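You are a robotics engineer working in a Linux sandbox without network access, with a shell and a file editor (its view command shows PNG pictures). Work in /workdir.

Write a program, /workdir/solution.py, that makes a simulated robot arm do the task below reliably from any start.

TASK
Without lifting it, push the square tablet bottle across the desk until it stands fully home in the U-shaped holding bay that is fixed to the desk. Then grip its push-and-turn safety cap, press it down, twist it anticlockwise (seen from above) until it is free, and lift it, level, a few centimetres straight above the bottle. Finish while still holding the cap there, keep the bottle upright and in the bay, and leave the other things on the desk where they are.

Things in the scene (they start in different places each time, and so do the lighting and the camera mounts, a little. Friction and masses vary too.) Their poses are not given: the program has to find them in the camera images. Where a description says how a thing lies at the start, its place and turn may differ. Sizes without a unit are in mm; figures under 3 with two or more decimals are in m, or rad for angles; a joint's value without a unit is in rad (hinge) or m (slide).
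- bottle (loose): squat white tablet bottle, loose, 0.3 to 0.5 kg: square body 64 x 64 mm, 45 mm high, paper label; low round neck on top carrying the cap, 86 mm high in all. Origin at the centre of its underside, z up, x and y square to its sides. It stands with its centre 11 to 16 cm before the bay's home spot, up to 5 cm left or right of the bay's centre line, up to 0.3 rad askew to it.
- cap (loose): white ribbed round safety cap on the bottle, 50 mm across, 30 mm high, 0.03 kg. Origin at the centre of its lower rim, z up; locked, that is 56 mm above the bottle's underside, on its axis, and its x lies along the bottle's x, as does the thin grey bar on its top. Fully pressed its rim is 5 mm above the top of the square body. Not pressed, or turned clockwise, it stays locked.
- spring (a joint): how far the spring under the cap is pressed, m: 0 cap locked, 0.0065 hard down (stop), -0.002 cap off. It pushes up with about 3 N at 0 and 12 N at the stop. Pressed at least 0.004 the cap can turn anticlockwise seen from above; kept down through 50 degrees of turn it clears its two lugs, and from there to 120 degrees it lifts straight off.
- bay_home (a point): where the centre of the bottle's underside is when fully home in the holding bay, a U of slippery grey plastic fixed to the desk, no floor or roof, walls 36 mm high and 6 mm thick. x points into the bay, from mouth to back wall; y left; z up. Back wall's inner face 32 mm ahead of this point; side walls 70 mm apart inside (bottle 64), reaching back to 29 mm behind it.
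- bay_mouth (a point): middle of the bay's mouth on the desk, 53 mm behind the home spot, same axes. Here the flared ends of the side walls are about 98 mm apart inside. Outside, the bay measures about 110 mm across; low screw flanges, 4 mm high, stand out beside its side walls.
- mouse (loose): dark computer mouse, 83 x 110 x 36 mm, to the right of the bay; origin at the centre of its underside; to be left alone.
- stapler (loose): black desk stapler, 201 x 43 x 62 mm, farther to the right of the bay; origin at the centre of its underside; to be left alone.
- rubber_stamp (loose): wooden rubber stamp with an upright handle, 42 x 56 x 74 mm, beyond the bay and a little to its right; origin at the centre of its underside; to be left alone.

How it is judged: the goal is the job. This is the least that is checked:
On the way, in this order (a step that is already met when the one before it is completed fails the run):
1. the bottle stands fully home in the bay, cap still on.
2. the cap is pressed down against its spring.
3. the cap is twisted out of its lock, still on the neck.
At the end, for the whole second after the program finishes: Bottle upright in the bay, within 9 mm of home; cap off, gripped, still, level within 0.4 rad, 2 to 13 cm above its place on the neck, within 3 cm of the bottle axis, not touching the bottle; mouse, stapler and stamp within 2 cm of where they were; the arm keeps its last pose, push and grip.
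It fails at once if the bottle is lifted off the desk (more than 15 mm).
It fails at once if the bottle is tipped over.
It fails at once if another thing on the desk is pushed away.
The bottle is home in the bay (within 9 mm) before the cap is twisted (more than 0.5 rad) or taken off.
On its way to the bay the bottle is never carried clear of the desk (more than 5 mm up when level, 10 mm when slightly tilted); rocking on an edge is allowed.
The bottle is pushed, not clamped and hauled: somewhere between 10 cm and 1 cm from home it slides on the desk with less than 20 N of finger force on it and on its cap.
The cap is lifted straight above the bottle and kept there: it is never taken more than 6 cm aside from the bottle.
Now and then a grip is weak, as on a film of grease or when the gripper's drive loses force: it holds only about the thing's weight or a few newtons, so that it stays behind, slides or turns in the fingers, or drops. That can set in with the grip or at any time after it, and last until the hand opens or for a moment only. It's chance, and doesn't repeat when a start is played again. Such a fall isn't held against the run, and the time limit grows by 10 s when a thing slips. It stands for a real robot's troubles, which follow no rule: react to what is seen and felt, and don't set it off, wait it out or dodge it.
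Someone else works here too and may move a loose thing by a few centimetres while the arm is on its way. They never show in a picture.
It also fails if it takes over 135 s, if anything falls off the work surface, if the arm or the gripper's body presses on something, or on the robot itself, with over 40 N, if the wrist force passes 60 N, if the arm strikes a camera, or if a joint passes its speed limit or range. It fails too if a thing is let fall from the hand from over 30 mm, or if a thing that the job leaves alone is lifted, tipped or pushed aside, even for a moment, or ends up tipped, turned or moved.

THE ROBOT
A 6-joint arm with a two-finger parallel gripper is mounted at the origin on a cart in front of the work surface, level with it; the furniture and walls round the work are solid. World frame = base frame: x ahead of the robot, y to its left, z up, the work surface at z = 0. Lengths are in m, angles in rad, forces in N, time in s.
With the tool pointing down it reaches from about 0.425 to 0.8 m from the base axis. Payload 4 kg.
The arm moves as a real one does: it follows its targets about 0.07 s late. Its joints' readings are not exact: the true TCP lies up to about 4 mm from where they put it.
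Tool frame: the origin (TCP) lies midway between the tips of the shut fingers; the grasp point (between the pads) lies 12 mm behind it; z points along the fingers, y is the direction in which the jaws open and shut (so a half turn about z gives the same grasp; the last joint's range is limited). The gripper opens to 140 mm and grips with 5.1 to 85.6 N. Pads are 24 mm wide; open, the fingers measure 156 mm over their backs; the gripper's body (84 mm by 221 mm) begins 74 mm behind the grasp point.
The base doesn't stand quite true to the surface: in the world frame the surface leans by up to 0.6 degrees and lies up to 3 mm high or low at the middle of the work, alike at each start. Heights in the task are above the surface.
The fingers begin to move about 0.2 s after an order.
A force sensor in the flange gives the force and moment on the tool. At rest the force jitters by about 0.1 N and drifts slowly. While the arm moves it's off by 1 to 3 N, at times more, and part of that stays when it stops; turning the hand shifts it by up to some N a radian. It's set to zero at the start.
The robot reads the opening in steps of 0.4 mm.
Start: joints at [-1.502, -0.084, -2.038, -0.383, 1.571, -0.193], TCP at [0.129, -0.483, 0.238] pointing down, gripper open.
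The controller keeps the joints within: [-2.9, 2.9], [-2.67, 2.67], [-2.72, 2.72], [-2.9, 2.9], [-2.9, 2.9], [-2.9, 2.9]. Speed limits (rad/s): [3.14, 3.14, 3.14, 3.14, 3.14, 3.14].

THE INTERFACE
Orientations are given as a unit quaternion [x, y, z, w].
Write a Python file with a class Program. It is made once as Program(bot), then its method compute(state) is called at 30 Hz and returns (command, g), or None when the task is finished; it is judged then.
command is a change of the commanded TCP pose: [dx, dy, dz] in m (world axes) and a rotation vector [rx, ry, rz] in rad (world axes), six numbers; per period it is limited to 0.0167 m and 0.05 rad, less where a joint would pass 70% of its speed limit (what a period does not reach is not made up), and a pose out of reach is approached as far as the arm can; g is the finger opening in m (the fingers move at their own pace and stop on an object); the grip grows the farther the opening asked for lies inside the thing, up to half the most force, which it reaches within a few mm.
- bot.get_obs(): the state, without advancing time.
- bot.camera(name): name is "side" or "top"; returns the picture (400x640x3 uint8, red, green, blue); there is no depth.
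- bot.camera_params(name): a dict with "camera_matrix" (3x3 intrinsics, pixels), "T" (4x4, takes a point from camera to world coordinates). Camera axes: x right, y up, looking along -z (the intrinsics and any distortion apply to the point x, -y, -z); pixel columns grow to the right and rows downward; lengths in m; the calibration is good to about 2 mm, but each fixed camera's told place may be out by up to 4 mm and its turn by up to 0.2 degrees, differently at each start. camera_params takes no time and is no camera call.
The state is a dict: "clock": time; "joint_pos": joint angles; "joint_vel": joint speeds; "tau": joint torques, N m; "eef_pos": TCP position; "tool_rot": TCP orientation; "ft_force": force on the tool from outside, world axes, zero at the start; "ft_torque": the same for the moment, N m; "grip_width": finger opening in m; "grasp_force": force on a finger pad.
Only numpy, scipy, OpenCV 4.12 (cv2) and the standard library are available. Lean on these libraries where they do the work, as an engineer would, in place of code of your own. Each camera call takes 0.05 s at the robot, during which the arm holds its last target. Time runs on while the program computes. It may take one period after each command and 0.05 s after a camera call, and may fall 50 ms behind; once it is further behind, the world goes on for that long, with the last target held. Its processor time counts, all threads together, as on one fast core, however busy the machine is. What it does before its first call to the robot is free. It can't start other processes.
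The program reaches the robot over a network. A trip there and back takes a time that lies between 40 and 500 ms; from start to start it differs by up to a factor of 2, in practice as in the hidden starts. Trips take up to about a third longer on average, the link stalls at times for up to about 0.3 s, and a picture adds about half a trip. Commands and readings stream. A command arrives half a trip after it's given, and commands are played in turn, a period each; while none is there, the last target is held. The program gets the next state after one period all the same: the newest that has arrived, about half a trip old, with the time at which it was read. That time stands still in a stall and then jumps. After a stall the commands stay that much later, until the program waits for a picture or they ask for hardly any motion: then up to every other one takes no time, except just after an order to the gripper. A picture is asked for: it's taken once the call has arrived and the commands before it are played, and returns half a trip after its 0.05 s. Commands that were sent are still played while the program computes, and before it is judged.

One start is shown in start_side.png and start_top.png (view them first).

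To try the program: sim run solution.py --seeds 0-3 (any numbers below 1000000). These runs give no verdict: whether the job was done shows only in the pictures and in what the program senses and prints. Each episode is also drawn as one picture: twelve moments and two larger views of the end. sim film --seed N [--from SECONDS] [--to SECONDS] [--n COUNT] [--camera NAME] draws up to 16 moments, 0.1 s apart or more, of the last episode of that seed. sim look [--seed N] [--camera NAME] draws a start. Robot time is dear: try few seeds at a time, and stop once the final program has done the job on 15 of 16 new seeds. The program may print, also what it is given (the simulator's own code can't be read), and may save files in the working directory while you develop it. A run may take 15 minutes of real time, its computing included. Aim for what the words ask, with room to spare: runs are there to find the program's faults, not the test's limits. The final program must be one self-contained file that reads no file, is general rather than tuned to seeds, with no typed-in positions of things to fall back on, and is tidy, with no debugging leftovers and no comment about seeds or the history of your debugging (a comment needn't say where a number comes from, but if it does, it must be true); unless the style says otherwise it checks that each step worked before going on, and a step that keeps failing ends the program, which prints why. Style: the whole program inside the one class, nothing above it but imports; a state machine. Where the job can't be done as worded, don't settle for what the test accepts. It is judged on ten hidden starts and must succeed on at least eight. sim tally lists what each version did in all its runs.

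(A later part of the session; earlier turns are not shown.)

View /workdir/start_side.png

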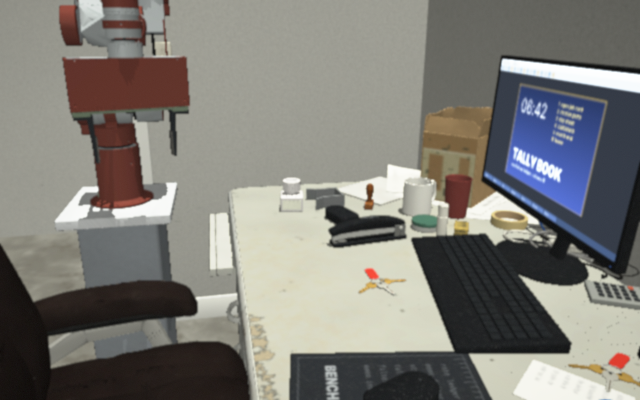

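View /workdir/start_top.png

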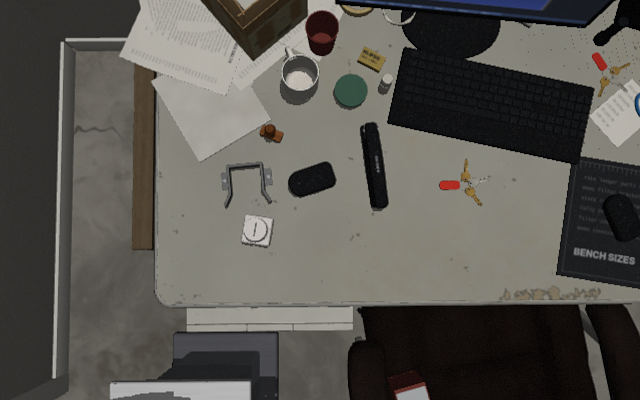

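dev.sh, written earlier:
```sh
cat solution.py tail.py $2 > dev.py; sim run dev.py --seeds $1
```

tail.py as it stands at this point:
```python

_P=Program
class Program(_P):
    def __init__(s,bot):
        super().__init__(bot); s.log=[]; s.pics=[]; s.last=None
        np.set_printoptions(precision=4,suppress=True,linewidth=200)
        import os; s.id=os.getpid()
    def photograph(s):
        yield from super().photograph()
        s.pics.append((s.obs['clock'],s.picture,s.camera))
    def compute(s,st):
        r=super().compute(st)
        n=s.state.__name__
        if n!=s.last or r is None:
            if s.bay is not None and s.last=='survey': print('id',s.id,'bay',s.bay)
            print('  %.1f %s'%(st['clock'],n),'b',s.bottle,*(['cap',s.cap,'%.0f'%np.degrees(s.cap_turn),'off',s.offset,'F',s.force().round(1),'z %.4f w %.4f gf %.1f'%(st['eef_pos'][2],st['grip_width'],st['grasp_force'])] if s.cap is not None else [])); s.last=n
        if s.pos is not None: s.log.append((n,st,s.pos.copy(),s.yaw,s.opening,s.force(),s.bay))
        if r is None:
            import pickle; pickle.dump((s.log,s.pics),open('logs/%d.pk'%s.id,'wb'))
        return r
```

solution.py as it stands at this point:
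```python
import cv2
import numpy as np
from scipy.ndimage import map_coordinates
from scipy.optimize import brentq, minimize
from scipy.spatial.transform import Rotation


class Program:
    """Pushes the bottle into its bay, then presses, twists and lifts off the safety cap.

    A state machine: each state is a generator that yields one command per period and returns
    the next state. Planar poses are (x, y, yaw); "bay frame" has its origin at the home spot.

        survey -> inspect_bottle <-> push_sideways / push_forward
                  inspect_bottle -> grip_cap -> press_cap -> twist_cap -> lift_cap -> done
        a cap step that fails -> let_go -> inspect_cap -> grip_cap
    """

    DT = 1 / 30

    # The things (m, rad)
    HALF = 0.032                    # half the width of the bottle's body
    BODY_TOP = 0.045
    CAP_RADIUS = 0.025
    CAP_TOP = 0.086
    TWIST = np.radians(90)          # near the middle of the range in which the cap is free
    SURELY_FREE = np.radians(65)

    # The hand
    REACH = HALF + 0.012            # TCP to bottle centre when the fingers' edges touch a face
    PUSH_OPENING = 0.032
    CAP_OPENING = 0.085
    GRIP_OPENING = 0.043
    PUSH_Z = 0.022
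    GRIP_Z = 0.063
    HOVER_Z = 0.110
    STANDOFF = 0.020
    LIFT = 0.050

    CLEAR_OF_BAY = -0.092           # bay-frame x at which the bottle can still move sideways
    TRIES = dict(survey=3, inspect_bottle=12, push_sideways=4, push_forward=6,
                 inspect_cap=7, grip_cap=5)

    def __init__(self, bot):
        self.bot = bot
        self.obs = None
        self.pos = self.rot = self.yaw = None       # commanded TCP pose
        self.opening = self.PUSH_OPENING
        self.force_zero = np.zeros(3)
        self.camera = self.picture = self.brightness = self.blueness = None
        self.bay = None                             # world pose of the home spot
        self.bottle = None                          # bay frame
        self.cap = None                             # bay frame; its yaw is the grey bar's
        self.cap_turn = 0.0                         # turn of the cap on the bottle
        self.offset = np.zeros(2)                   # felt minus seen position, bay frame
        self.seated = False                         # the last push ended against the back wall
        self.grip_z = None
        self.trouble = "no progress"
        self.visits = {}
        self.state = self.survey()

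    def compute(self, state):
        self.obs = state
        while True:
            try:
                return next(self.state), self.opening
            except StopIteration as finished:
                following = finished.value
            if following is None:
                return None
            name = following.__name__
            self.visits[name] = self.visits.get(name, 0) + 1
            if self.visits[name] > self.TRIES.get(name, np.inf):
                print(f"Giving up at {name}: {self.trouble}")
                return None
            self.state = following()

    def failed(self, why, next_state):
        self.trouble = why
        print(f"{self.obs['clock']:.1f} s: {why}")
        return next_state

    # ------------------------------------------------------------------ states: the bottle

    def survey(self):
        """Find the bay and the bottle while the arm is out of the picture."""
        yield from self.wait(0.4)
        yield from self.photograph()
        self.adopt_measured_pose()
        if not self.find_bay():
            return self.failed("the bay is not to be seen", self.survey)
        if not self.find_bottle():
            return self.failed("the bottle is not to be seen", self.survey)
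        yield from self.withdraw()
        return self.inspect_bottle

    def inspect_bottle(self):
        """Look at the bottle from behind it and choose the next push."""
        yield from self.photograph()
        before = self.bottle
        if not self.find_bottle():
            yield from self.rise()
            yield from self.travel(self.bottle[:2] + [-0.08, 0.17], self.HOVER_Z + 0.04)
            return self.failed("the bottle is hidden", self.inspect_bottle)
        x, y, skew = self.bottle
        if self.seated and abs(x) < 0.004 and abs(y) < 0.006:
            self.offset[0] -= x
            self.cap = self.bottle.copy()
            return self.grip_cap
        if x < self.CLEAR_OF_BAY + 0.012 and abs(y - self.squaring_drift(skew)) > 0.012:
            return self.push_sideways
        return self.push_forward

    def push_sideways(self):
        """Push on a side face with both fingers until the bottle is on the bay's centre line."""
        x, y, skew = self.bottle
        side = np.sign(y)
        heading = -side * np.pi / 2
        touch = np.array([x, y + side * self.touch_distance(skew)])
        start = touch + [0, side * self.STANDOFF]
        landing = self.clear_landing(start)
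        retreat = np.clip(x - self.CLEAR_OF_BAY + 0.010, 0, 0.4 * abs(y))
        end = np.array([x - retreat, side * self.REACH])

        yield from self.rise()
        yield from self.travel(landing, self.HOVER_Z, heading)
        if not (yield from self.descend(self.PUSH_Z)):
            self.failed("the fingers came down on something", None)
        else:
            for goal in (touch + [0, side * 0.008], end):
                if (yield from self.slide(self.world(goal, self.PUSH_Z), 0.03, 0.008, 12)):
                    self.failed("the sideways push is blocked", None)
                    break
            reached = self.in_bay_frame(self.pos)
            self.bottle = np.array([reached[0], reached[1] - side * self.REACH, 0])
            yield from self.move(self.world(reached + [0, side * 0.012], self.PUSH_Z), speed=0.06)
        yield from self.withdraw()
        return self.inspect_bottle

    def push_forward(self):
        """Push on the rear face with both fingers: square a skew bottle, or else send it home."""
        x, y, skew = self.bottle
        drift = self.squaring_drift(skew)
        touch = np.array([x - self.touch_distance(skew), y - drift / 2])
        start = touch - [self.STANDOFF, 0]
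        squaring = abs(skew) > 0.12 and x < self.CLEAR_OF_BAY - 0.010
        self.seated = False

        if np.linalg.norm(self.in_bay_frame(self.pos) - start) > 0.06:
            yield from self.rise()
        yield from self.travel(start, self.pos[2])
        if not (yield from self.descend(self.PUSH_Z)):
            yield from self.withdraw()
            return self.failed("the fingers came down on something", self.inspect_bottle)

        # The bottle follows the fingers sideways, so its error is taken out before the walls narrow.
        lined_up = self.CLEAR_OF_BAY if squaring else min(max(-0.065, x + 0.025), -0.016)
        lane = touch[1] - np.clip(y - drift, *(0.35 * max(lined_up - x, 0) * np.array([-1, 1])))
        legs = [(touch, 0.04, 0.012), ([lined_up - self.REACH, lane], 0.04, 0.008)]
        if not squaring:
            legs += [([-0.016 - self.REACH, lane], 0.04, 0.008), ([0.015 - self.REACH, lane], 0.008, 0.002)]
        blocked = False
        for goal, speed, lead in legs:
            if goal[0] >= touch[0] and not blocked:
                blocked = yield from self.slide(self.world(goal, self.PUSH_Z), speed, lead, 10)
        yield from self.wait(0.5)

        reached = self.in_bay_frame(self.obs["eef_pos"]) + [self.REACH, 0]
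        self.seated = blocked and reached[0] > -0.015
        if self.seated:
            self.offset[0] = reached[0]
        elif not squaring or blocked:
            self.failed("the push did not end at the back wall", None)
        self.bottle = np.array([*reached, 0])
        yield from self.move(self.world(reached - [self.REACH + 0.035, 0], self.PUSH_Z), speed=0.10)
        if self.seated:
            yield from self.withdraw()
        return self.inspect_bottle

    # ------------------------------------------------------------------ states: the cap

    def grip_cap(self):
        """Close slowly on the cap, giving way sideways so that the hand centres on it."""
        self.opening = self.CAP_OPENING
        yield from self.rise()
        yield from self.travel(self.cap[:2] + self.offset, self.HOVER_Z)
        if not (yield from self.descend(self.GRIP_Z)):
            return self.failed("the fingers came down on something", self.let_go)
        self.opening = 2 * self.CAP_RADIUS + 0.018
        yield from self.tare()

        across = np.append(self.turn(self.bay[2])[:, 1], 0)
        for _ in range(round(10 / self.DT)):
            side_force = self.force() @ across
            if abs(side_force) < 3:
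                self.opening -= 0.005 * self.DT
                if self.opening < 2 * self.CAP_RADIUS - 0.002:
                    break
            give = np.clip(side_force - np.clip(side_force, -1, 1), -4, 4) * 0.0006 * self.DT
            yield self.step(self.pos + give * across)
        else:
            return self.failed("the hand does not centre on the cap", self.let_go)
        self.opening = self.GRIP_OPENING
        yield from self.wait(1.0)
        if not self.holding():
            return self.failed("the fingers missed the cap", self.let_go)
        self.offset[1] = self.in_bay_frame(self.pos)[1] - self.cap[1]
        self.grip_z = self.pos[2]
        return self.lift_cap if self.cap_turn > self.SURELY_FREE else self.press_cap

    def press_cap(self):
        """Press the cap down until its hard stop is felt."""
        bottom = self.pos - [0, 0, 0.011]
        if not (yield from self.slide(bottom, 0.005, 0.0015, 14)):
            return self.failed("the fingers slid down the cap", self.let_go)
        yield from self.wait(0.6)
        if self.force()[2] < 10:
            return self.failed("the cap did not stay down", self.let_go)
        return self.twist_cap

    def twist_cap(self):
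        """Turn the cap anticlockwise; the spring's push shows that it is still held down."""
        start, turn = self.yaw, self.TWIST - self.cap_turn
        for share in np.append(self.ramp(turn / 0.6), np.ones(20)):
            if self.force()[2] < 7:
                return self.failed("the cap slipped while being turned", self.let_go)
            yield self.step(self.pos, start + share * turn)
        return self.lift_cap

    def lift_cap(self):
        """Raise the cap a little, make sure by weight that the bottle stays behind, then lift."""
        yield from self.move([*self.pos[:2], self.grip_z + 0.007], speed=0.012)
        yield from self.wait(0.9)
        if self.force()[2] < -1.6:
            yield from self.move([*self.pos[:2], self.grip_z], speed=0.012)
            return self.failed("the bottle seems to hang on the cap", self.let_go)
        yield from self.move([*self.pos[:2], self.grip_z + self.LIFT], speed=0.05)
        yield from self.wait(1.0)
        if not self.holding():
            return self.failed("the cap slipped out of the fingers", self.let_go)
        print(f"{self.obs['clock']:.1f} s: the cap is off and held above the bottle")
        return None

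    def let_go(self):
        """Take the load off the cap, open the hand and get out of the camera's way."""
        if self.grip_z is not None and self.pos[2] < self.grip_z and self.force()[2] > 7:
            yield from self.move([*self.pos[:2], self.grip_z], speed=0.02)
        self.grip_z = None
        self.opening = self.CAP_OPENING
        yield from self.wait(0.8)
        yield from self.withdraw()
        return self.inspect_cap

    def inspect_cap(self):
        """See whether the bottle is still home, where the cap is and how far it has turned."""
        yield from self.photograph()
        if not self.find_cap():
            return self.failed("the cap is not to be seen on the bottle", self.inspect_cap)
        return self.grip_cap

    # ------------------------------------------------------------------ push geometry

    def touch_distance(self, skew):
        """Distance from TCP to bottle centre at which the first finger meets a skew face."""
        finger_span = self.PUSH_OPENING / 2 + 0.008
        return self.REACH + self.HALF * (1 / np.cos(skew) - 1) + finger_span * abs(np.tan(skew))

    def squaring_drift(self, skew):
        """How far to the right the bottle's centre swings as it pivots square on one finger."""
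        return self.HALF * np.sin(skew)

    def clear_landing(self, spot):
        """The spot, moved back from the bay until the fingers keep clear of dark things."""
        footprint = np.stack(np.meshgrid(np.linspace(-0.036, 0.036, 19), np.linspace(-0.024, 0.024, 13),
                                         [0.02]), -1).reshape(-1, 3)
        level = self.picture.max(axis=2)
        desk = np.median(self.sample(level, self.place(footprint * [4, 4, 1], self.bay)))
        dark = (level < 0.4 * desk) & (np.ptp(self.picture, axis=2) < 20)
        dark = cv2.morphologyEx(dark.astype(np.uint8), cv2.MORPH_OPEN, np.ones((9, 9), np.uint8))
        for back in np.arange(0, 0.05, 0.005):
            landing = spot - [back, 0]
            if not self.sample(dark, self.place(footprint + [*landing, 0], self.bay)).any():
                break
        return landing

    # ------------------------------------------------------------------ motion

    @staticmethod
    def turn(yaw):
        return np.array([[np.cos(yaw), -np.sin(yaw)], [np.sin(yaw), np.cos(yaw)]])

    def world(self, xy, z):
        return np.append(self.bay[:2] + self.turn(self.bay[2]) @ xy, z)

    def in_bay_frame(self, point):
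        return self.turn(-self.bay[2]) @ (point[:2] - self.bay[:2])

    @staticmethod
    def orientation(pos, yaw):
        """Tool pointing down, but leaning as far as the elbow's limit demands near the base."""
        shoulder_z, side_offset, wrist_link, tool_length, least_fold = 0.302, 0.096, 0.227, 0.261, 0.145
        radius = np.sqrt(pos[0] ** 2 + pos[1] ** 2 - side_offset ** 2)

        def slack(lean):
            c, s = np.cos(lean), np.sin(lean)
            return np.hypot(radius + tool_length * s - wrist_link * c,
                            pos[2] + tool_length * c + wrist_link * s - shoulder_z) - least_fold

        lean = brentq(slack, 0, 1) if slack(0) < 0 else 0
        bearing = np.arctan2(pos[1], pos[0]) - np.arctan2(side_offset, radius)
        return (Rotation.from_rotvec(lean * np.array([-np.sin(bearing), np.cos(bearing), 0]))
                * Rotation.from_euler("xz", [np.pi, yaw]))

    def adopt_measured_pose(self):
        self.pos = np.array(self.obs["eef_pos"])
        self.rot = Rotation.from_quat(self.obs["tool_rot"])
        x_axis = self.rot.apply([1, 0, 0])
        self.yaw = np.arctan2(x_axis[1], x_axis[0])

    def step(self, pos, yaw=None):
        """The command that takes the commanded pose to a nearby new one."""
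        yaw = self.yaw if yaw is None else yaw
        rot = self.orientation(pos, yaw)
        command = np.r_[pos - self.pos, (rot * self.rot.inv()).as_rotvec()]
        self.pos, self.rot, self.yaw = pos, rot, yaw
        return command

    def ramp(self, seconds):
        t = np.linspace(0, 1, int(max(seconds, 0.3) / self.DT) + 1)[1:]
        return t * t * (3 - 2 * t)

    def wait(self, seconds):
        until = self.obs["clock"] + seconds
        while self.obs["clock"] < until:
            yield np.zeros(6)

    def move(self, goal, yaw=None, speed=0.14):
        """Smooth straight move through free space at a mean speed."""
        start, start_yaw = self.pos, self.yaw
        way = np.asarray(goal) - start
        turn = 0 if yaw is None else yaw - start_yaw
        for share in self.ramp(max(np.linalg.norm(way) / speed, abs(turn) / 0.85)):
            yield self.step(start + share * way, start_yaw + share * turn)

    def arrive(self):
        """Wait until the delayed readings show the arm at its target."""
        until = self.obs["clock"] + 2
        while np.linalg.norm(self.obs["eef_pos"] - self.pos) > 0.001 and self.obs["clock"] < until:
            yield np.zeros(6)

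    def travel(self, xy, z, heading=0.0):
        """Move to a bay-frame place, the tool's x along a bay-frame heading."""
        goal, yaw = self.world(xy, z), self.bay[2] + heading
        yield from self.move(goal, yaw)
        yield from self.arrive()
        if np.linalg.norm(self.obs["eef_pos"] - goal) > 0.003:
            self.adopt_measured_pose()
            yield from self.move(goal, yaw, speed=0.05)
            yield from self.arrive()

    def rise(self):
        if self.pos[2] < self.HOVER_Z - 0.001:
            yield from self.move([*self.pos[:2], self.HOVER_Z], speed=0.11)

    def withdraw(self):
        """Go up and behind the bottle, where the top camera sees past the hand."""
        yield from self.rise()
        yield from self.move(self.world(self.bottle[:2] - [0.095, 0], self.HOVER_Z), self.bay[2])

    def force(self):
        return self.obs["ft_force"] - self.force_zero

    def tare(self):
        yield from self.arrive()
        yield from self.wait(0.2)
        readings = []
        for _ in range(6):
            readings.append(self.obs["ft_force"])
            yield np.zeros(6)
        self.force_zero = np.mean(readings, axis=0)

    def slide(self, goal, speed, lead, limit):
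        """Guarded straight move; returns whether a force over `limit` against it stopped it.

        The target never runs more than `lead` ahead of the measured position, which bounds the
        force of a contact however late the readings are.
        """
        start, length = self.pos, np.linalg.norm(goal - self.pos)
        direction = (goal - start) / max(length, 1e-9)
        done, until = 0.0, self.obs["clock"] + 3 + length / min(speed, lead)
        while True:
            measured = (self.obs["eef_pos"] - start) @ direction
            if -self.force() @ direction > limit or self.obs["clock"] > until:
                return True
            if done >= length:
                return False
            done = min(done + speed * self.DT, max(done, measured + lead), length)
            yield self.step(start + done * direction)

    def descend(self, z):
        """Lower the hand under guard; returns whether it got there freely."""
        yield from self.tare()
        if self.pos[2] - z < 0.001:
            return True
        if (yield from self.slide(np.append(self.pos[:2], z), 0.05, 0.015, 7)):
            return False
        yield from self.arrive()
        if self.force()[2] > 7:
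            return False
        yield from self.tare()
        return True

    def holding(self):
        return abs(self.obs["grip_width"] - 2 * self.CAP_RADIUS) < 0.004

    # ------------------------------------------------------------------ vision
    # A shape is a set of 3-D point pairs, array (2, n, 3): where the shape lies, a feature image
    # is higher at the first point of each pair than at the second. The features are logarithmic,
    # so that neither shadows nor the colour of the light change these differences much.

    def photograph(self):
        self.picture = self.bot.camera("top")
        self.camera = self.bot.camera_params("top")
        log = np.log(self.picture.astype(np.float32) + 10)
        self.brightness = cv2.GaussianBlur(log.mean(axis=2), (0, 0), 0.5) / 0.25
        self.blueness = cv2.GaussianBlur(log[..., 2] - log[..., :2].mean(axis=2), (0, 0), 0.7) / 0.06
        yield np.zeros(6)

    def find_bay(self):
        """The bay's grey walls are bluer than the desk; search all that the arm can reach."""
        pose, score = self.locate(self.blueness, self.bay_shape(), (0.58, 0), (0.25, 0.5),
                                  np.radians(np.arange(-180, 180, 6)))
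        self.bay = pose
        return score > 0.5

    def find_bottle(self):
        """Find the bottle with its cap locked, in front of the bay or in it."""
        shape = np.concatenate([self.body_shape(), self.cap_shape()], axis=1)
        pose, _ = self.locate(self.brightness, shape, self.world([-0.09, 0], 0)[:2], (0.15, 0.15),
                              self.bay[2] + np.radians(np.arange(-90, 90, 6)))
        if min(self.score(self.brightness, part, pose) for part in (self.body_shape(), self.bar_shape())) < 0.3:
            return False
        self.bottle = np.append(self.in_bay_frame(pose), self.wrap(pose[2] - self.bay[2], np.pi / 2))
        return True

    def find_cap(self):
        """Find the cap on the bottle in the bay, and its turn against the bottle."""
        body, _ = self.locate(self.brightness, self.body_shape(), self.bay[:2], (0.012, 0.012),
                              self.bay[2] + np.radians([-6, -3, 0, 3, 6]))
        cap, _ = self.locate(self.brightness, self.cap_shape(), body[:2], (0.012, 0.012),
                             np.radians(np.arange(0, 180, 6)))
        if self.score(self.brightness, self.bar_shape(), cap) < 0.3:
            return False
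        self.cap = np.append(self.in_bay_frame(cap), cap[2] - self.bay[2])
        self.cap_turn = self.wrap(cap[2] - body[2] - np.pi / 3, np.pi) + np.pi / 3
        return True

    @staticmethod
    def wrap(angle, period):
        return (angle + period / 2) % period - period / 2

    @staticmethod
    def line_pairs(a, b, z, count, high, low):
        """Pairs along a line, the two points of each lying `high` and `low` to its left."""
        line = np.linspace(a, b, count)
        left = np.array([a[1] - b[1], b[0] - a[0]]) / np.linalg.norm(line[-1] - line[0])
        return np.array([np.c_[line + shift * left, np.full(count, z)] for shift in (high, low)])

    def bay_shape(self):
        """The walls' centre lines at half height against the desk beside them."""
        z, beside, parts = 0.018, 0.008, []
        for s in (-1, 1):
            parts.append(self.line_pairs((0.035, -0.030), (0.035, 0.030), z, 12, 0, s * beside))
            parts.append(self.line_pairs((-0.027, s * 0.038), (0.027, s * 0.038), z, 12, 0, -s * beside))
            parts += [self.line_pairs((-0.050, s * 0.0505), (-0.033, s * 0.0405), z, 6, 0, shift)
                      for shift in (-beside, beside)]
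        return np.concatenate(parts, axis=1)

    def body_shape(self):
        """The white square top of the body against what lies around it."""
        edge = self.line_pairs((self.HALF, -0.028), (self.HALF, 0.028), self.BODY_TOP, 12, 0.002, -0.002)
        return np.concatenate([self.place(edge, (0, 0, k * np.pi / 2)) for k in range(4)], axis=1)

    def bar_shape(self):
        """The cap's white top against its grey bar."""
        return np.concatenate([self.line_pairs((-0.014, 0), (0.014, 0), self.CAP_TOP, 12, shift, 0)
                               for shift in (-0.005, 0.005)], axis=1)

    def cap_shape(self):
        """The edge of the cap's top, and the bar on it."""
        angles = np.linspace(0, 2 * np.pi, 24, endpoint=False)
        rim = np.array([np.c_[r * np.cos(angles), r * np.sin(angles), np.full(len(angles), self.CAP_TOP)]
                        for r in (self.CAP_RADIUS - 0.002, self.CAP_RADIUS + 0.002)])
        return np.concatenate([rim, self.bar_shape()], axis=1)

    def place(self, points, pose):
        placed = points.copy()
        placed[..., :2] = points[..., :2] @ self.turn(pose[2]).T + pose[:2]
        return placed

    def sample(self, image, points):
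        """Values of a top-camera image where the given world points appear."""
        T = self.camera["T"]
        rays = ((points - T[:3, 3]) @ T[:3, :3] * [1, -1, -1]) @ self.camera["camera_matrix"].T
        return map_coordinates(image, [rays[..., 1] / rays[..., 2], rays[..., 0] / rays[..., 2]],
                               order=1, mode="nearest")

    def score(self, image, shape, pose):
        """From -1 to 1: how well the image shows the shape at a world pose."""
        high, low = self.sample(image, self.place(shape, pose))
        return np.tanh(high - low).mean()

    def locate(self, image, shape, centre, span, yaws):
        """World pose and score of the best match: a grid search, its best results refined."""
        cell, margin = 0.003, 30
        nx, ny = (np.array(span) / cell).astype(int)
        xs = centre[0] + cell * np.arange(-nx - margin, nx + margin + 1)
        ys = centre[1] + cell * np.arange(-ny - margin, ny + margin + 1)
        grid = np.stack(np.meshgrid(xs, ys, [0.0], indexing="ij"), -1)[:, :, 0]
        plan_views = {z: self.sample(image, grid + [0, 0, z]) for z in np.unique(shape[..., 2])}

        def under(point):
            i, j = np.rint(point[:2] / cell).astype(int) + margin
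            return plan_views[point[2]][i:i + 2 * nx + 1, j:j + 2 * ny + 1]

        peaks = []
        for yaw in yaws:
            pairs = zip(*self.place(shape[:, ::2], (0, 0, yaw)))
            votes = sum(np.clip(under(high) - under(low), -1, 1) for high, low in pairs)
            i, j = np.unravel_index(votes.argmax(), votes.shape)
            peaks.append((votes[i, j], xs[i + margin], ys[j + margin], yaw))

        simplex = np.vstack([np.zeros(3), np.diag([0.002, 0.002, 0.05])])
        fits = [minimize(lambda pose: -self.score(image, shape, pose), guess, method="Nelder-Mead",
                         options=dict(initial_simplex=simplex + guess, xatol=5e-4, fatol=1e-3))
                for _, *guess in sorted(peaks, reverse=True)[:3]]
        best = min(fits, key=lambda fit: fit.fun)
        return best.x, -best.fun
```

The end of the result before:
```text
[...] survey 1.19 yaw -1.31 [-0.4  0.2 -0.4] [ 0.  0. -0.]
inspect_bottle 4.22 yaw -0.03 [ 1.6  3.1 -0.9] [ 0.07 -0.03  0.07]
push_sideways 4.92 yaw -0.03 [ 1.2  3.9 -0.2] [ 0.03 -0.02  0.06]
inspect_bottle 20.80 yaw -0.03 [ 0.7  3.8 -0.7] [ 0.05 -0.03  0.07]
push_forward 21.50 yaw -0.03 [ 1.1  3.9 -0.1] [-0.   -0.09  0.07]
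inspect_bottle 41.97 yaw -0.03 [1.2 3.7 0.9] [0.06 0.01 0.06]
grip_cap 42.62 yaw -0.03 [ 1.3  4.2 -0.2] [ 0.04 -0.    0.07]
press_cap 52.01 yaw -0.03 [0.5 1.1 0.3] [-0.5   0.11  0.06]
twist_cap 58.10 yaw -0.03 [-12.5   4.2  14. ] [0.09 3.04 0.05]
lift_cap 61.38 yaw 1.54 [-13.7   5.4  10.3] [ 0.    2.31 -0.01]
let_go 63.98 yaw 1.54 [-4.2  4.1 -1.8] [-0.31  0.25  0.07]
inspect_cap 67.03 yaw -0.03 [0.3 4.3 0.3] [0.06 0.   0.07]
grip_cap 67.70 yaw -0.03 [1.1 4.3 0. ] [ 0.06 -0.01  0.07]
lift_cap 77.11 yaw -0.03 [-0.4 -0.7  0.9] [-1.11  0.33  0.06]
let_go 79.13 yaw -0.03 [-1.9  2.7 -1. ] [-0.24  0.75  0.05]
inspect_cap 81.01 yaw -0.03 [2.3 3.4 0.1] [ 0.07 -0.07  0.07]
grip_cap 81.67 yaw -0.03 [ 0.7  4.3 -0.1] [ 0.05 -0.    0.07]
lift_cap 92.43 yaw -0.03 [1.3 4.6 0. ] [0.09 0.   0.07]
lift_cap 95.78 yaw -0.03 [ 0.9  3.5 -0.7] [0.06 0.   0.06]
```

```bash
cd /workdir; python3 - <<'E'
s=open('solution.py').read()
head='''import cv2
import numpy as np
from scipy.ndimage import map_coordinates
from scipy.optimize import brentq, minimize
from scipy.spatial.transform import Rotation


class Program:
    """Pushes the bottle into its bay, then presses, twists and lifts off the safety cap.

    A state machine: each state is a generator that yields one command per period and returns
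    the next state. Planar poses are (x, y, yaw); the "bay frame" has its origin at the home spot.

        survey -> inspect -> push_sideways | push_forward | seat_bottle -> inspect
                  inspect -> grip_cap -> press_cap -> twist_cap -> lift_cap -> finished
        a cap step that fails -> let_go -> inspect
    """

    DT = 1 / 30

    # The things (m, rad)
    HALF = 0.032                    # half the width of the bottle's body
    BODY_TOP = 0.045
    CAP_RADIUS = 0.025
    CAP_TOP = 0.086
    TWIST = np.radians(90)          # near the middle of the range in which the cap is free
    SURELY_FREE = np.radians(65)

    # The hand (m)
    REACH = HALF + 0.012            # TCP to bottle centre when the fingers' edges touch a face
    SENSOR_LEVER = 0.235            # force sensor to fingertips
    PUSH_OPENING = 0.032
    CAP_OPENING = 0.085
    GRIP_OPENING = 0.043
    PUSH_Z = 0.022
    GRIP_Z = 0.063
    HOVER_Z = 0.110
    STANDOFF = 0.020
    LIFT = 0.050

    # Stations of the bottle's centre along the bay's x (m)
    BEFORE_MOUTH = -0.092           # it can still be moved sideways
    NEARLY_HOME = -0.022

    TRIES = dict(survey=3, inspect=16, push_sideways=4, push_forward=6, seat_bottle=4, grip_cap=6)

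    def __init__(self, bot):
        self.bot = bot
        self.obs = None
        self.pos = self.rot = self.yaw = None       # commanded TCP pose
        self.opening = self.PUSH_OPENING
        self.wrench_zero = np.zeros(6)
        self.camera = self.picture = self.brightness = self.blueness = None
        self.bay = None                             # world pose of the home spot
        self.bottle = None                          # bay frame; yaw is its skew to the bay
        self.cap = None                             # bay frame, x and y
        self.cap_turn = 0.0                         # turn of the cap on the bottle
        self.offset = np.zeros(2)                   # the arm's reading of a place minus the camera's
        self.doubt = np.full(2, 0.013)              # how far that offset may be out
        self.pushed_axis = None                     # axis of a push whose result is yet to be seen
        self.seated = False                         # the bottle has been felt against the back wall
        self.grip_z = None
        self.misses = 0                             # pictures in a row without the bottle
        self.trouble = "no progress"
        self.visits = {}
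        self.state = self.survey()

    def compute(self, state):
        self.obs = state
        while True:
            try:
                return next(self.state), self.opening
            except StopIteration as finished:
                following = finished.value
            if following is None:
                return None
            name = following.__name__
            self.visits[name] = self.visits.get(name, 0) + 1
            if self.visits[name] > self.TRIES.get(name, np.inf):
                print(f"Giving up at {name}: {self.trouble}")
                return None
            self.state = following()

    def failed(self, why, next_state=None):
        self.trouble = why
        print(f"{self.obs['clock']:.1f} s: {why}")
        return next_state

    # ------------------------------------------------------------------ states: the bottle

    def survey(self):
        """Find the bay and the bottle while the arm is out of the picture."""
        yield from self.photograph()
        self.adopt_measured_pose()
        if not self.find_bay():
            return self.failed("the bay is not to be seen", self.survey)
        if not self.find_bottle():
            return self.failed("the bottle is not to be seen", self.survey)
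        yield from self.withdraw()
        return self.inspect

    def inspect(self):
        """Look at the bottle from behind it and choose the next step."""
        yield from self.wait(0.2)
        yield from self.photograph()
        if np.linalg.norm(self.obs["eef_pos"] - self.pos) > 0.003:
            self.adopt_measured_pose()
        expected = self.bottle
        if not self.find_bottle():
            self.misses += 1
            if self.misses == 3:
                return self.failed("giving up: no bottle with its cap is to be seen")
            yield from self.rise()
            yield from self.travel(expected[:2] + [-0.06, 0.10 * (1 + self.misses)], self.HOVER_Z + 0.04)
            return self.failed("the bottle or its cap is hidden", self.inspect)
        self.misses = 0

        # A push leaves the bottle against the fingers, which ties the camera to the arm.
        x, y, skew = self.bottle
        axis, self.pushed_axis = self.pushed_axis, None
        if axis is not None and abs(skew) < 0.06:
            error = expected[axis] - self.bottle[axis]
            if abs(error) < self.doubt[axis]:
                self.offset[axis] += error
                self.doubt[axis] = 0.003

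        if abs(y) < 0.008 and x > self.NEARLY_HOME - 0.015:
            return self.grip_cap if self.seated and x > -0.005 else self.seat_bottle
        if x < self.BEFORE_MOUTH + 0.012 and abs(y - self.squaring_drift(skew)) > 0.012:
            return self.push_sideways
        return self.push_forward

    def push_sideways(self):
        """Push on a side face with both fingers until the bottle is on the bay's centre line."""
        x, y, skew = self.bottle
        side = np.sign(y)
        landing = self.clear_landing(np.array([x, y + side * (self.touch_distance(skew) + self.STANDOFF)]))
        near = np.array([x, y + side * (self.touch_distance(skew) + 0.008)])
        retreat = np.clip(x - self.BEFORE_MOUTH + 0.010, 0, 0.4 * abs(y))
        end = np.array([x - retreat, side * self.REACH])

        yield from self.rise()
        if (yield from self.land(landing, self.PUSH_Z, heading=-side * np.pi / 2)):
            if (yield from self.push([near, end] if landing[0] < x else [end])):
                self.pushed_axis = 1
            reached = self.hand_xy()
            self.bottle = np.array([reached[0], reached[1] - side * self.REACH, 0])
            yield from self.move(self.target(reached + [0, side * 0.012], self.PUSH_Z), speed=0.06)
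        yield from self.withdraw()
        return self.inspect

    def push_forward(self):
        """Push on the rear face with both fingers: square a skew bottle, or take it into the bay."""
        x, y, skew = self.bottle
        drift = self.squaring_drift(skew)
        touch = np.array([x - self.touch_distance(skew), y - drift / 2])
        squaring = abs(skew) > 0.12 and x < self.BEFORE_MOUTH - 0.010
        # The bottle follows the fingers sideways, so its error is taken out before the walls narrow.
        lined_up = self.BEFORE_MOUTH if squaring else np.clip(x + 0.025, -0.065, self.NEARLY_HOME)
        most = 0.35 * abs(lined_up - x)
        lane = touch[1] - np.clip(y - drift, -most, most)
        path = [touch, [lined_up - self.REACH, lane]]
        if not squaring:
            path.append([self.NEARLY_HOME - self.REACH, lane])

        if not (yield from self.land(touch - [self.STANDOFF, 0], self.PUSH_Z)):
            yield from self.withdraw()
            return self.inspect
        if (yield from self.push(path)) and not squaring:
            self.pushed_axis = 0
        reached = self.hand_xy()
        self.bottle = np.array([reached[0] + self.REACH, reached[1], 0])
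        yield from self.move(self.target(reached - [0.035, 0], self.PUSH_Z), speed=0.08)
        return self.inspect

    def seat_bottle(self):
        """Push the last stretch, creeping until the back wall is felt."""
        x, y, _ = self.bottle
        self.seated = False
        if (yield from self.land(np.array([x - self.REACH - self.STANDOFF, y]), self.PUSH_Z)):
            if (yield from self.push([[-self.doubt[0] - self.REACH, y]])):
                beyond = self.target([self.doubt[0] + 0.002 - self.REACH, y], self.PUSH_Z)
                self.seated = not (yield from self.slide(beyond, 0.0015, 7))
                if not self.seated:
                    self.doubt[0] = 0.013
                    self.failed("the back wall was not felt")
            reached = self.hand_xy()
            self.bottle = np.array([reached[0] + self.REACH, reached[1], 0])
            self.pushed_axis = 0 if self.seated else None
            yield from self.move(self.target(reached - [0.035, 0], self.PUSH_Z), speed=0.08)
        else:
            yield from self.withdraw()
        return self.inspect

    # ------------------------------------------------------------------ states: the cap

    def grip_cap(self):
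        """Close slowly on the cap, giving way sideways so that the hand centres on it."""
        self.opening = self.CAP_OPENING
        yield from self.rise()
        if not (yield from self.land(self.cap, self.GRIP_Z)):
            return self.let_go
        self.grip_z = self.pos[2]
        self.opening = 2 * (self.CAP_RADIUS + min(self.doubt[1] + 0.001, 0.010))
        yield from self.wait(0.3)

        until = self.obs["clock"] + 10
        while self.opening > 2 * self.CAP_RADIUS - 0.001:
            if self.obs["clock"] > until:
                return self.failed("the hand does not centre on the cap", self.let_go)
            if abs(self.side_force()[1]) < 3:
                self.opening -= 0.006 * self.DT
            yield self.comply(gain=0.0005)
        self.opening = self.GRIP_OPENING
        yield from self.hold(1.2, gain=0.0003)
        until = self.obs["clock"] + 2
        while abs(self.side_force()[1]) > 1.5 and self.obs["clock"] < until:
            yield self.comply(gain=0.0003)
        if not self.holding():
            return self.failed("the grip on the cap is not firm", self.let_go)
        self.offset[1] += self.hand_xy()[1] - self.cap[1]
        self.doubt[1] = 0.003
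        return self.lift_cap if self.cap_turn > self.SURELY_FREE else self.press_cap

    def press_cap(self):
        """Press the cap down until more than the spring's full force shows that it is on its stop."""
        while self.force()[2] < 14.5:
            depth = self.grip_z - self.pos[2]
            if depth > 0.0115:
                return self.failed("the fingers slid down the cap", self.let_go)
            yield self.comply(dz=-(0.005 if depth < 0.0055 else 0.0012) * self.DT)
        return self.twist_cap

    def twist_cap(self):
        """Turn the cap anticlockwise; the spring's push shows that it is still held down."""
        start, turn = self.yaw, self.TWIST - self.cap_turn
        for share in np.append(self.ramp(turn / 0.6), np.ones(24)):
            pressing = self.force()[2]
            if pressing < 7.5:
                return self.failed("the cap slipped while being turned", self.let_go)
            yield self.comply(dz=max(pressing - 16, 0) * 0.00004 * self.DT, yaw=start + share * turn)
        return self.lift_cap

    def lift_cap(self):
        """Ease the cap off the neck, checking by weight that the bottle stays behind, then lift it."""
        for height in (0.008, 0.017):
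            yield from self.stroke(self.grip_z + height, 0.012)
            yield from self.arrive()
            weight = -(yield from self.hold(0.4))
            if weight > 1.6:
                return self.failed("the bottle hangs on the cap", self.let_go)
            if not self.holding():
                return self.failed("the grip on the cap has gone", self.let_go)
        yield from self.move([*self.pos[:2], self.grip_z + self.LIFT], speed=0.04)
        yield from self.arrive()
        yield from self.wait(0.4)
        if not self.holding():
            return self.failed("the grip on the cap has gone", self.let_go)
        print(f"{self.obs['clock']:.1f} s: the cap is off and held above the bottle")
        return None

    def let_go(self):
        """Bring the cap back to rest on the neck, open the hand and get out of the camera's way."""
        if self.grip_z is not None and self.obs["grip_width"] > self.GRIP_OPENING + 0.003:
            if self.pos[2] > self.grip_z:
                yield from self.stroke(min(self.pos[2], self.grip_z + 0.022), 0.03)
                yield from self.slide(np.append(self.pos[:2], self.grip_z + 0.001), 0.008, 3)
            elif self.force()[2] > 7.5:
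                yield from self.stroke(self.grip_z, 0.015)
        self.grip_z = None
        self.opening = self.CAP_OPENING
        yield from self.wait(0.7)
        yield from self.withdraw()
        return self.inspect

'''
a=s.index('    # ------------------------------------------------------------------ push geometry')
s=head+s[a:]
a=s.index('    def world(self'); b=s.index('    @staticmethod\n    def orientation')
s=s[:a]+'''    def world(self, xy):
        return self.bay[:2] + self.turn(self.bay[2]) @ xy

    def in_bay_frame(self, point):
        return self.turn(-self.bay[2]) @ (point[:2] - self.bay[:2])

    def target(self, xy, z):
        """The TCP position that puts the hand where the camera sees a bay-frame place."""
        return np.append(self.world(xy + self.offset), z)

    def hand_xy(self):
        return self.in_bay_frame(self.pos) - self.offset

'''+s[b:]
a=s.index('    def arrive(self'); b=s.index('    # ------------------------------------------------------------------ vision')
s=s[:a]+'''    def arrive(self):
        """Wait until the delayed readings show the arm at its target."""
        until = self.obs["clock"] + 1.5
        while np.linalg.norm(self.obs["eef_pos"] - self.pos) > 0.0015 and self.obs["clock"] < until:
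            yield np.zeros(6)

    def travel(self, xy, z, heading=0.0):
        """Move to a bay-frame place, the tool's x along a bay-frame heading."""
        yield from self.move(self.target(xy, z), self.bay[2] + heading)

    def rise(self):
        if self.pos[2] < self.HOVER_Z - 0.005:
            yield from self.move([*self.pos[:2], self.HOVER_Z], speed=0.11)

    def withdraw(self):
        """Go up and behind the bottle, where the top camera sees past the hand."""
        yield from self.rise()
        yield from self.travel(self.bottle[:2] - [0.095, 0], self.HOVER_Z)

    # ------------------------------------------------------------------ motion with touch

    def wrench(self):
        return np.r_[self.obs["ft_force"], self.obs["ft_torque"]]

    def force(self):
        return (self.wrench() - self.wrench_zero)[:3]

    def side_force(self):
        """Level force on the fingertips, bay frame, from the moments: they drift less in a turn."""
        mx, my = (self.wrench() - self.wrench_zero)[3:5]
        return self.turn(-self.bay[2]) @ [-my, mx] / self.SENSOR_LEVER

    def holding(self):
        return abs(self.obs["grip_width"] - 2 * self.CAP_RADIUS) < 0.004 and self.obs["grasp_force"] > 15

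    def tare(self):
        readings = []
        for _ in range(8):
            yield np.zeros(6)
            readings.append(self.wrench())
        self.wrench_zero = np.mean(readings, axis=0)

    def slide(self, goal, speed, limit):
        """Guarded straight move; returns False if a force over `limit` against it stopped it.

        The target stays within a second's travel of the measured position, so that a stalled
        link does not add to the force of a contact.
        """
        start, length = self.pos, np.linalg.norm(goal - self.pos)
        direction = (goal - start) / max(length, 1e-9)
        done, pace, until = 0.0, 0.0, self.obs["clock"] + 4 + 2 * length / speed
        while done < length:
            if -self.force() @ direction > limit or self.obs["clock"] > until:
                return False
            pace = min(speed, pace + 0.2 * self.DT, np.sqrt(0.4 * (length - done)))
            furthest = (self.obs["eef_pos"] - start) @ direction + max(speed, 0.002)
            done = min(done + pace * self.DT, max(done, furthest), length)
            yield self.step(start + done * direction)
        return True

    def land(self, xy, z, heading=0.0):
        """Bring the hand over a bay-frame place and down to z; returns whether nothing was in the way."""
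        if np.linalg.norm(self.hand_xy() - xy) > 0.05:
            yield from self.rise()
        yield from self.travel(xy, self.pos[2], heading)
        if self.pos[2] - z > 0.005:
            yield from self.arrive()
            yield from self.tare()
            free = yield from self.slide(np.append(self.pos[:2], z), 0.04, 8)
            if free:
                yield from self.arrive()
            if not free or self.force()[2] > 8:
                return self.failed("the fingers came down on something", False)
            yield from self.wait(0.2)
            yield from self.tare()
        return True

    def push(self, path):
        """Move through bay-frame points at pushing height; returns whether the bottle gave way."""
        for xy in path:
            if not (yield from self.slide(self.target(xy, self.PUSH_Z), 0.025, 12)):
                return self.failed("the push is blocked", False)
        return True

    def comply(self, dz=0.0, yaw=None, gain=0.00015):
        """One step that gives way to side forces, at `gain` m/s per N; the arm is stiffer along the bay."""
        force = self.side_force()
        excess = np.clip(force - np.clip(force, -0.7, 0.7), -6, 6)
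        give = self.turn(self.bay[2]) @ (excess * [0.00006, gain]) * self.DT
        return self.step(self.pos + [*give, dz], yaw)

    def stroke(self, z, speed):
        """Move up or down while giving way sideways."""
        way = z - self.pos[2]
        for share in np.diff(self.ramp(abs(way) / speed), prepend=0):
            yield self.comply(dz=share * way)

    def hold(self, seconds, **compliance):
        """Stay, giving way sideways; returns the mean upward force."""
        forces, until = [], self.obs["clock"] + seconds
        while self.obs["clock"] < until:
            yield self.comply(**compliance)
            forces.append(self.force()[2])
        return np.mean(forces)

'''+s[b:]
a=s.index('    def find_bottle(self'); b=s.index('    @staticmethod\n    def wrap')
s=s[:a]+'''    def find_bottle(self):
        """Find the bottle, before the bay or in it, and the cap on it with its turn."""
        whole = np.concatenate([self.body_shape(), self.cap_shape()], axis=1)
        yaws = self.bay[2] + np.radians(np.arange(-90, 90, 6))
        rough, _ = self.locate(self.brightness, whole, self.world([-0.09, 0]), (0.15, 0.15), yaws)
        body, body_score = self.refine(self.brightness, self.body_shape(), rough)
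        cap, _ = self.locate(self.brightness, self.cap_shape(), body[:2], (0.007, 0.007), yaws)
        if min(body_score, self.score(self.brightness, self.bar_shape(), cap)) < 0.3:
            return False
        skew = self.wrap(body[2] - self.bay[2], np.pi / 2)
        self.bottle = np.append(self.in_bay_frame(body), skew)
        self.cap = self.in_bay_frame(cap)
        if "press_cap" in self.visits:
            self.cap_turn = self.wrap(cap[2] - self.bay[2] - skew - self.locked_bar - np.pi / 3, np.pi) + np.pi / 3
        else:
            self.locked_bar = np.pi / 2 * np.round((cap[2] - self.bay[2] - skew) / (np.pi / 2))
        return True

'''+s[b:]
s=s.replace('''        self.cap_turn = 0.0                         # turn of the cap on the bottle
''','''        self.locked_bar = 0.0                       # direction of the locked cap's bar, less the skew
        self.cap_turn = 0.0                         # turn of the cap on the bottle
''')
a=s.index('        simplex = np.vstack')
s=s[:a]+'''        fits = [self.refine(image, shape, guess) for _, *guess in sorted(peaks, reverse=True)[:3]]
        return max(fits, key=lambda fit: fit[1])

    def refine(self, image, shape, guess):
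        simplex = np.vstack([np.zeros(3), np.diag([0.002, 0.002, 0.05])]) + guess
        fit = minimize(lambda pose: -self.score(image, shape, pose), guess, method="Nelder-Mead",
                       options=dict(initial_simplex=simplex, xatol=5e-4, fatol=1e-3))
        return fit.x, -fit.fun
'''
s=s.replace('''+ pose[:2]
        return placed''','''+ pose[:2]
        return placed''').replace("self.line_pairs((-0.014, 0), (0.014, 0), self.CAP_TOP, 12, shift, 0)","self.line_pairs((-0.014, 0), (0.014, 0), self.CAP_TOP, 12, shift, 0)")
s=s.replace("        return landing\n\n    # ---","        return landing\n\n    # ---").replace("self.brightness, self.bar","self.brightness, self.bar")
open('solution.py','w').write(s)
E
cat > tail.py <<'E'

_P=Program
class Program(_P):
    def __init__(s,bot):
        super().__init__(bot); s.log=[]; s.pics=[]; s.last=None
        np.set_printoptions(precision=1,suppress=True,linewidth=200)
        import os; s.id=os.getpid()
    def photograph(s):
        yield from super().photograph()
        s.pics.append((s.obs['clock'],s.picture,s.camera))
    def find_bottle(s):
        e=s.bottle; ok=super().find_bottle()
        if ok: print('     see',s.bottle*[1e3,1e3,57.3],'cap',(s.cap-s.bottle[:2])*1e3,'%.0f'%np.degrees(s.cap_turn),'MOVED?' if e is not None and np.linalg.norm((e-s.bottle)[:2])>.014 else '')
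        return ok
    def compute(s,st):
        r=super().compute(st)
        n=s.state.__name__
        if n!=s.last or r is None:
            if s.last=='survey': print('id',s.id,'bay',s.bay*[1e3,1e3,57.3])
            if n not in('survey','inspect'): print('  %.1f %s'%(st['clock'],n),'off',s.offset*1e3,*(['hand',s.hand_xy()*1e3,'side',s.side_force(),'Fz %.1f z %.1f w %.1f gf %.0f'%(s.force()[2],st['eef_pos'][2]*1e3,st['grip_width']*1e3,st['grasp_force'])] if s.grip_z else []))
            s.last=n
        if s.pos is not None: s.log.append((n,st,s.pos.copy(),s.yaw,s.opening,s.force(),s.bay))
        if r is None:
            import pickle; pickle.dump((s.log,s.pics),open('logs/%d.pk'%s.id,'wb'))
        return r
E
sh dev.sh 1-4
```

```text
seed 1: ran (56.08 s, 0.5 s of it while the program computed)
  peaks (forces smoothed over 0.04 s; joint_speed as a share of its limit): {'wrist_N': 31.97, 'joint_speed': 0.4}
  printed:
         see [-133.4  -39.9    9.4] cap [-0.4  0.2] 0 
    id 1304 bay [ 539.8 -127.4   -1.6]
         see [-133.4  -39.9    9.3] cap [-0.5  0.2] 0 
      4.2 push_sideways off [0. 0.]
         see [-127.9    2.2    0.3] cap [-0.1  0.5] 0 
      16.9 push_forward off [ 0.  -2.2]
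         see [-23.6   0.2  -0.4] cap [0.1 1.1] 0 
      27.9 seat_bottle off [ 1.6 -2.2]
         see [-0.4 -0.6  0.6] cap [0.4 1.7] 0 
      34.4 grip_cap off [ 3.  -2.2]
      41.9 press_cap off [ 3.  -2.4] hand [-0.1  1.2] side [ 0.  -1.3] Fz 0.2 z 62.9 w 49.6 gf 43
      45.9 twist_cap off [ 3.  -2.4] hand [-1.2  1.6] side [-9.  2.] Fz 14.6 z 56.5 w 49.6 gf 43
      49.2 lift_cap off [ 3.  -2.4] hand [-2.4  3.5] side [-10.5   3.2] Fz 19.0 z 56.4 w 49.6 gf 43
    54.4 s: the cap is off and held above the bottle
      54.4 lift_cap off [ 3.  -2.4] hand [-2.7  3.6] side [-0.1  0.1] Fz -0.5 z 113.2 w 49.6 gf 43
seed 2: ran (57.9 s, 0.44 s of it while the program computed)
  peaks (forces smoothed over 0.04 s; joint_speed as a share of its limit): {'wrist_N': 32.54, 'joint_speed': 0.42}
  printed:
         see [-131.1   22.1  -15.5] cap [-1.   0.5] 0 
    id 1308 bay [ 595.  -168.1  -39.6]
         see [-130.4   22.1  -15. ] cap [-0.4 -0.1] 0 
      5.8 push_sideways off [0. 0.]
         see [-123.7    1.    -2.7] cap [-0.1 -0.1] 0 
      17.8 push_forward off [ 0. -1.]
         see [-17.3  -0.6  -0.6] cap [1.3 0. ] 0 
      28.7 seat_bottle off [-4.7 -1. ]
         see [-0.4 -0.5  0.8] cap [ 1.6 -0.1] 0 
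      35.2 grip_cap off [-3. -1.]
      42.9 press_cap off [-3.  -1.1] hand [ 1.2 -0.6] side [-0.  -1.1] Fz 0.1 z 63.0 w 49.6 gf 43
      47.5 twist_cap off [-3.  -1.1] hand [-0.1 -1.8] side [-7.3 -2.5] Fz 14.5 z 56.7 w 49.6 gf 43
      50.9 lift_cap off [-3.  -1.1] hand [-1.2 -1.9] side [-15.6   1.2] Fz 22.9 z 56.4 w 49.6 gf 43
    56.1 s: the cap is off and held above the bottle
      56.1 lift_cap off [-3.  -1.1] hand [-1.5 -1.5] side [0. 0.] Fz -0.4 z 113.1 w 49.6 gf 43
seed 3: ran (46.56 s, 0.37 s of it while the program computed)
  peaks (forces smoothed over 0.04 s; joint_speed as a share of its limit): {'wrist_N': 25.33, 'joint_speed': 0.29}
  printed:
         see [-150.6   -8.3  -11.5] cap [-0.9  0.8] 0 
    id 1305 bay [ 593.2 -162.6  -22. ]
         see [-150.8   -8.3  -11.8] cap [-0.6  0.8] 0 
      4.7 push_forward off [0. 0.]
         see [-89.2   0.5  -0.1] cap [0.6 0.8] 0 
      13.8 push_forward off [0. 0.]
         see [-20.    0.8  -2.3] cap [ 1.8 -0.1] 0 
      19.1 seat_bottle off [-2.  0.]
         see [-0.6  0.1 -0.7] cap [1.2 0.8] 0 
      24.4 grip_cap off [-1.6  0. ]
      33.8 press_cap off [-1.6  0.5] hand [0.6 0.9] side [-0.6  1.4] Fz -0.1 z 62.9 w 49.6 gf 43
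      36.8 twist_cap off [-1.6  0.5] hand [-0.3  1.1] side [-12.5   1.3] Fz 14.5 z 57.6 w 49.6 gf 43
      40.2 lift_cap off [-1.6  0.5] hand [-1.5  2.4] side [-14.1   3.4] Fz 16.4 z 56.4 w 49.6 gf 43
    44.9 s: the cap is off and held above the bottle
      44.9 lift_cap off [-1.6  0.5] hand [-1.8  2.7] side [-0.1 -0. ] Fz -0.8 z 113.1 w 49.6 gf 43
seed 4: ran (49.53 s, 0.36 s of it while the program computed)
  peaks (forces smoothed over 0.04 s; joint_speed as a share of its limit): {'wrist_N': 23.58, 'joint_speed': 0.29}
  printed:
         see [-129.3  -14.5  -10.4] cap [-0.7  0.8] 0 
    id 1307 bay [ 533.4 -148.6  -22.2]
         see [-129.4  -14.4  -10.3] cap [-0.8  0.9] 0 
      4.9 push_forward off [0. 0.]
         see [-93.3  -1.5  -0. ] cap [-1.  1.] 0 
      13.4 push_forward off [0. 0.]
         see [-23.3   0.3  -0.1] cap [-0.3  0.1] 0 
      18.9 seat_bottle off [1.3 0. ]
         see [ 0.5 -0.   0.1] cap [-0.3  0.4] 0 
      25.8 grip_cap off [2.4 0. ]
      35.2 press_cap off [2.4 0.2] hand [0.2 0.4] side [0.1 1. ] Fz -0.7 z 62.9 w 49.6 gf 43
      39.4 twist_cap off [2.4 0.2] hand [-1.   0.5] side [-9.  1.] Fz 14.5 z 56.4 w 49.6 gf 43
      42.8 lift_cap off [2.4 0.2] hand [-2.2  1.1] side [-6.3  2.2] Fz 16.2 z 56.4 w 49.6 gf 43
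    47.9 s: the cap is off and held above the bottle
      47.9 lift_cap off [2.4 0.2] hand [-2.3  1.3] side [0.2 0.5] Fz -0.2 z 113.3 w 49.6 gf 43
seed 1 drawn, picture: /workdir/pics/film_19_1.png
seed 2 drawn, picture: /workdir/pics/film_19_2.png
seed 3 drawn, picture: /workdir/pics/film_19_3.png
seed 4 drawn, picture: /workdir/pics/film_19_4.png
4 run
```

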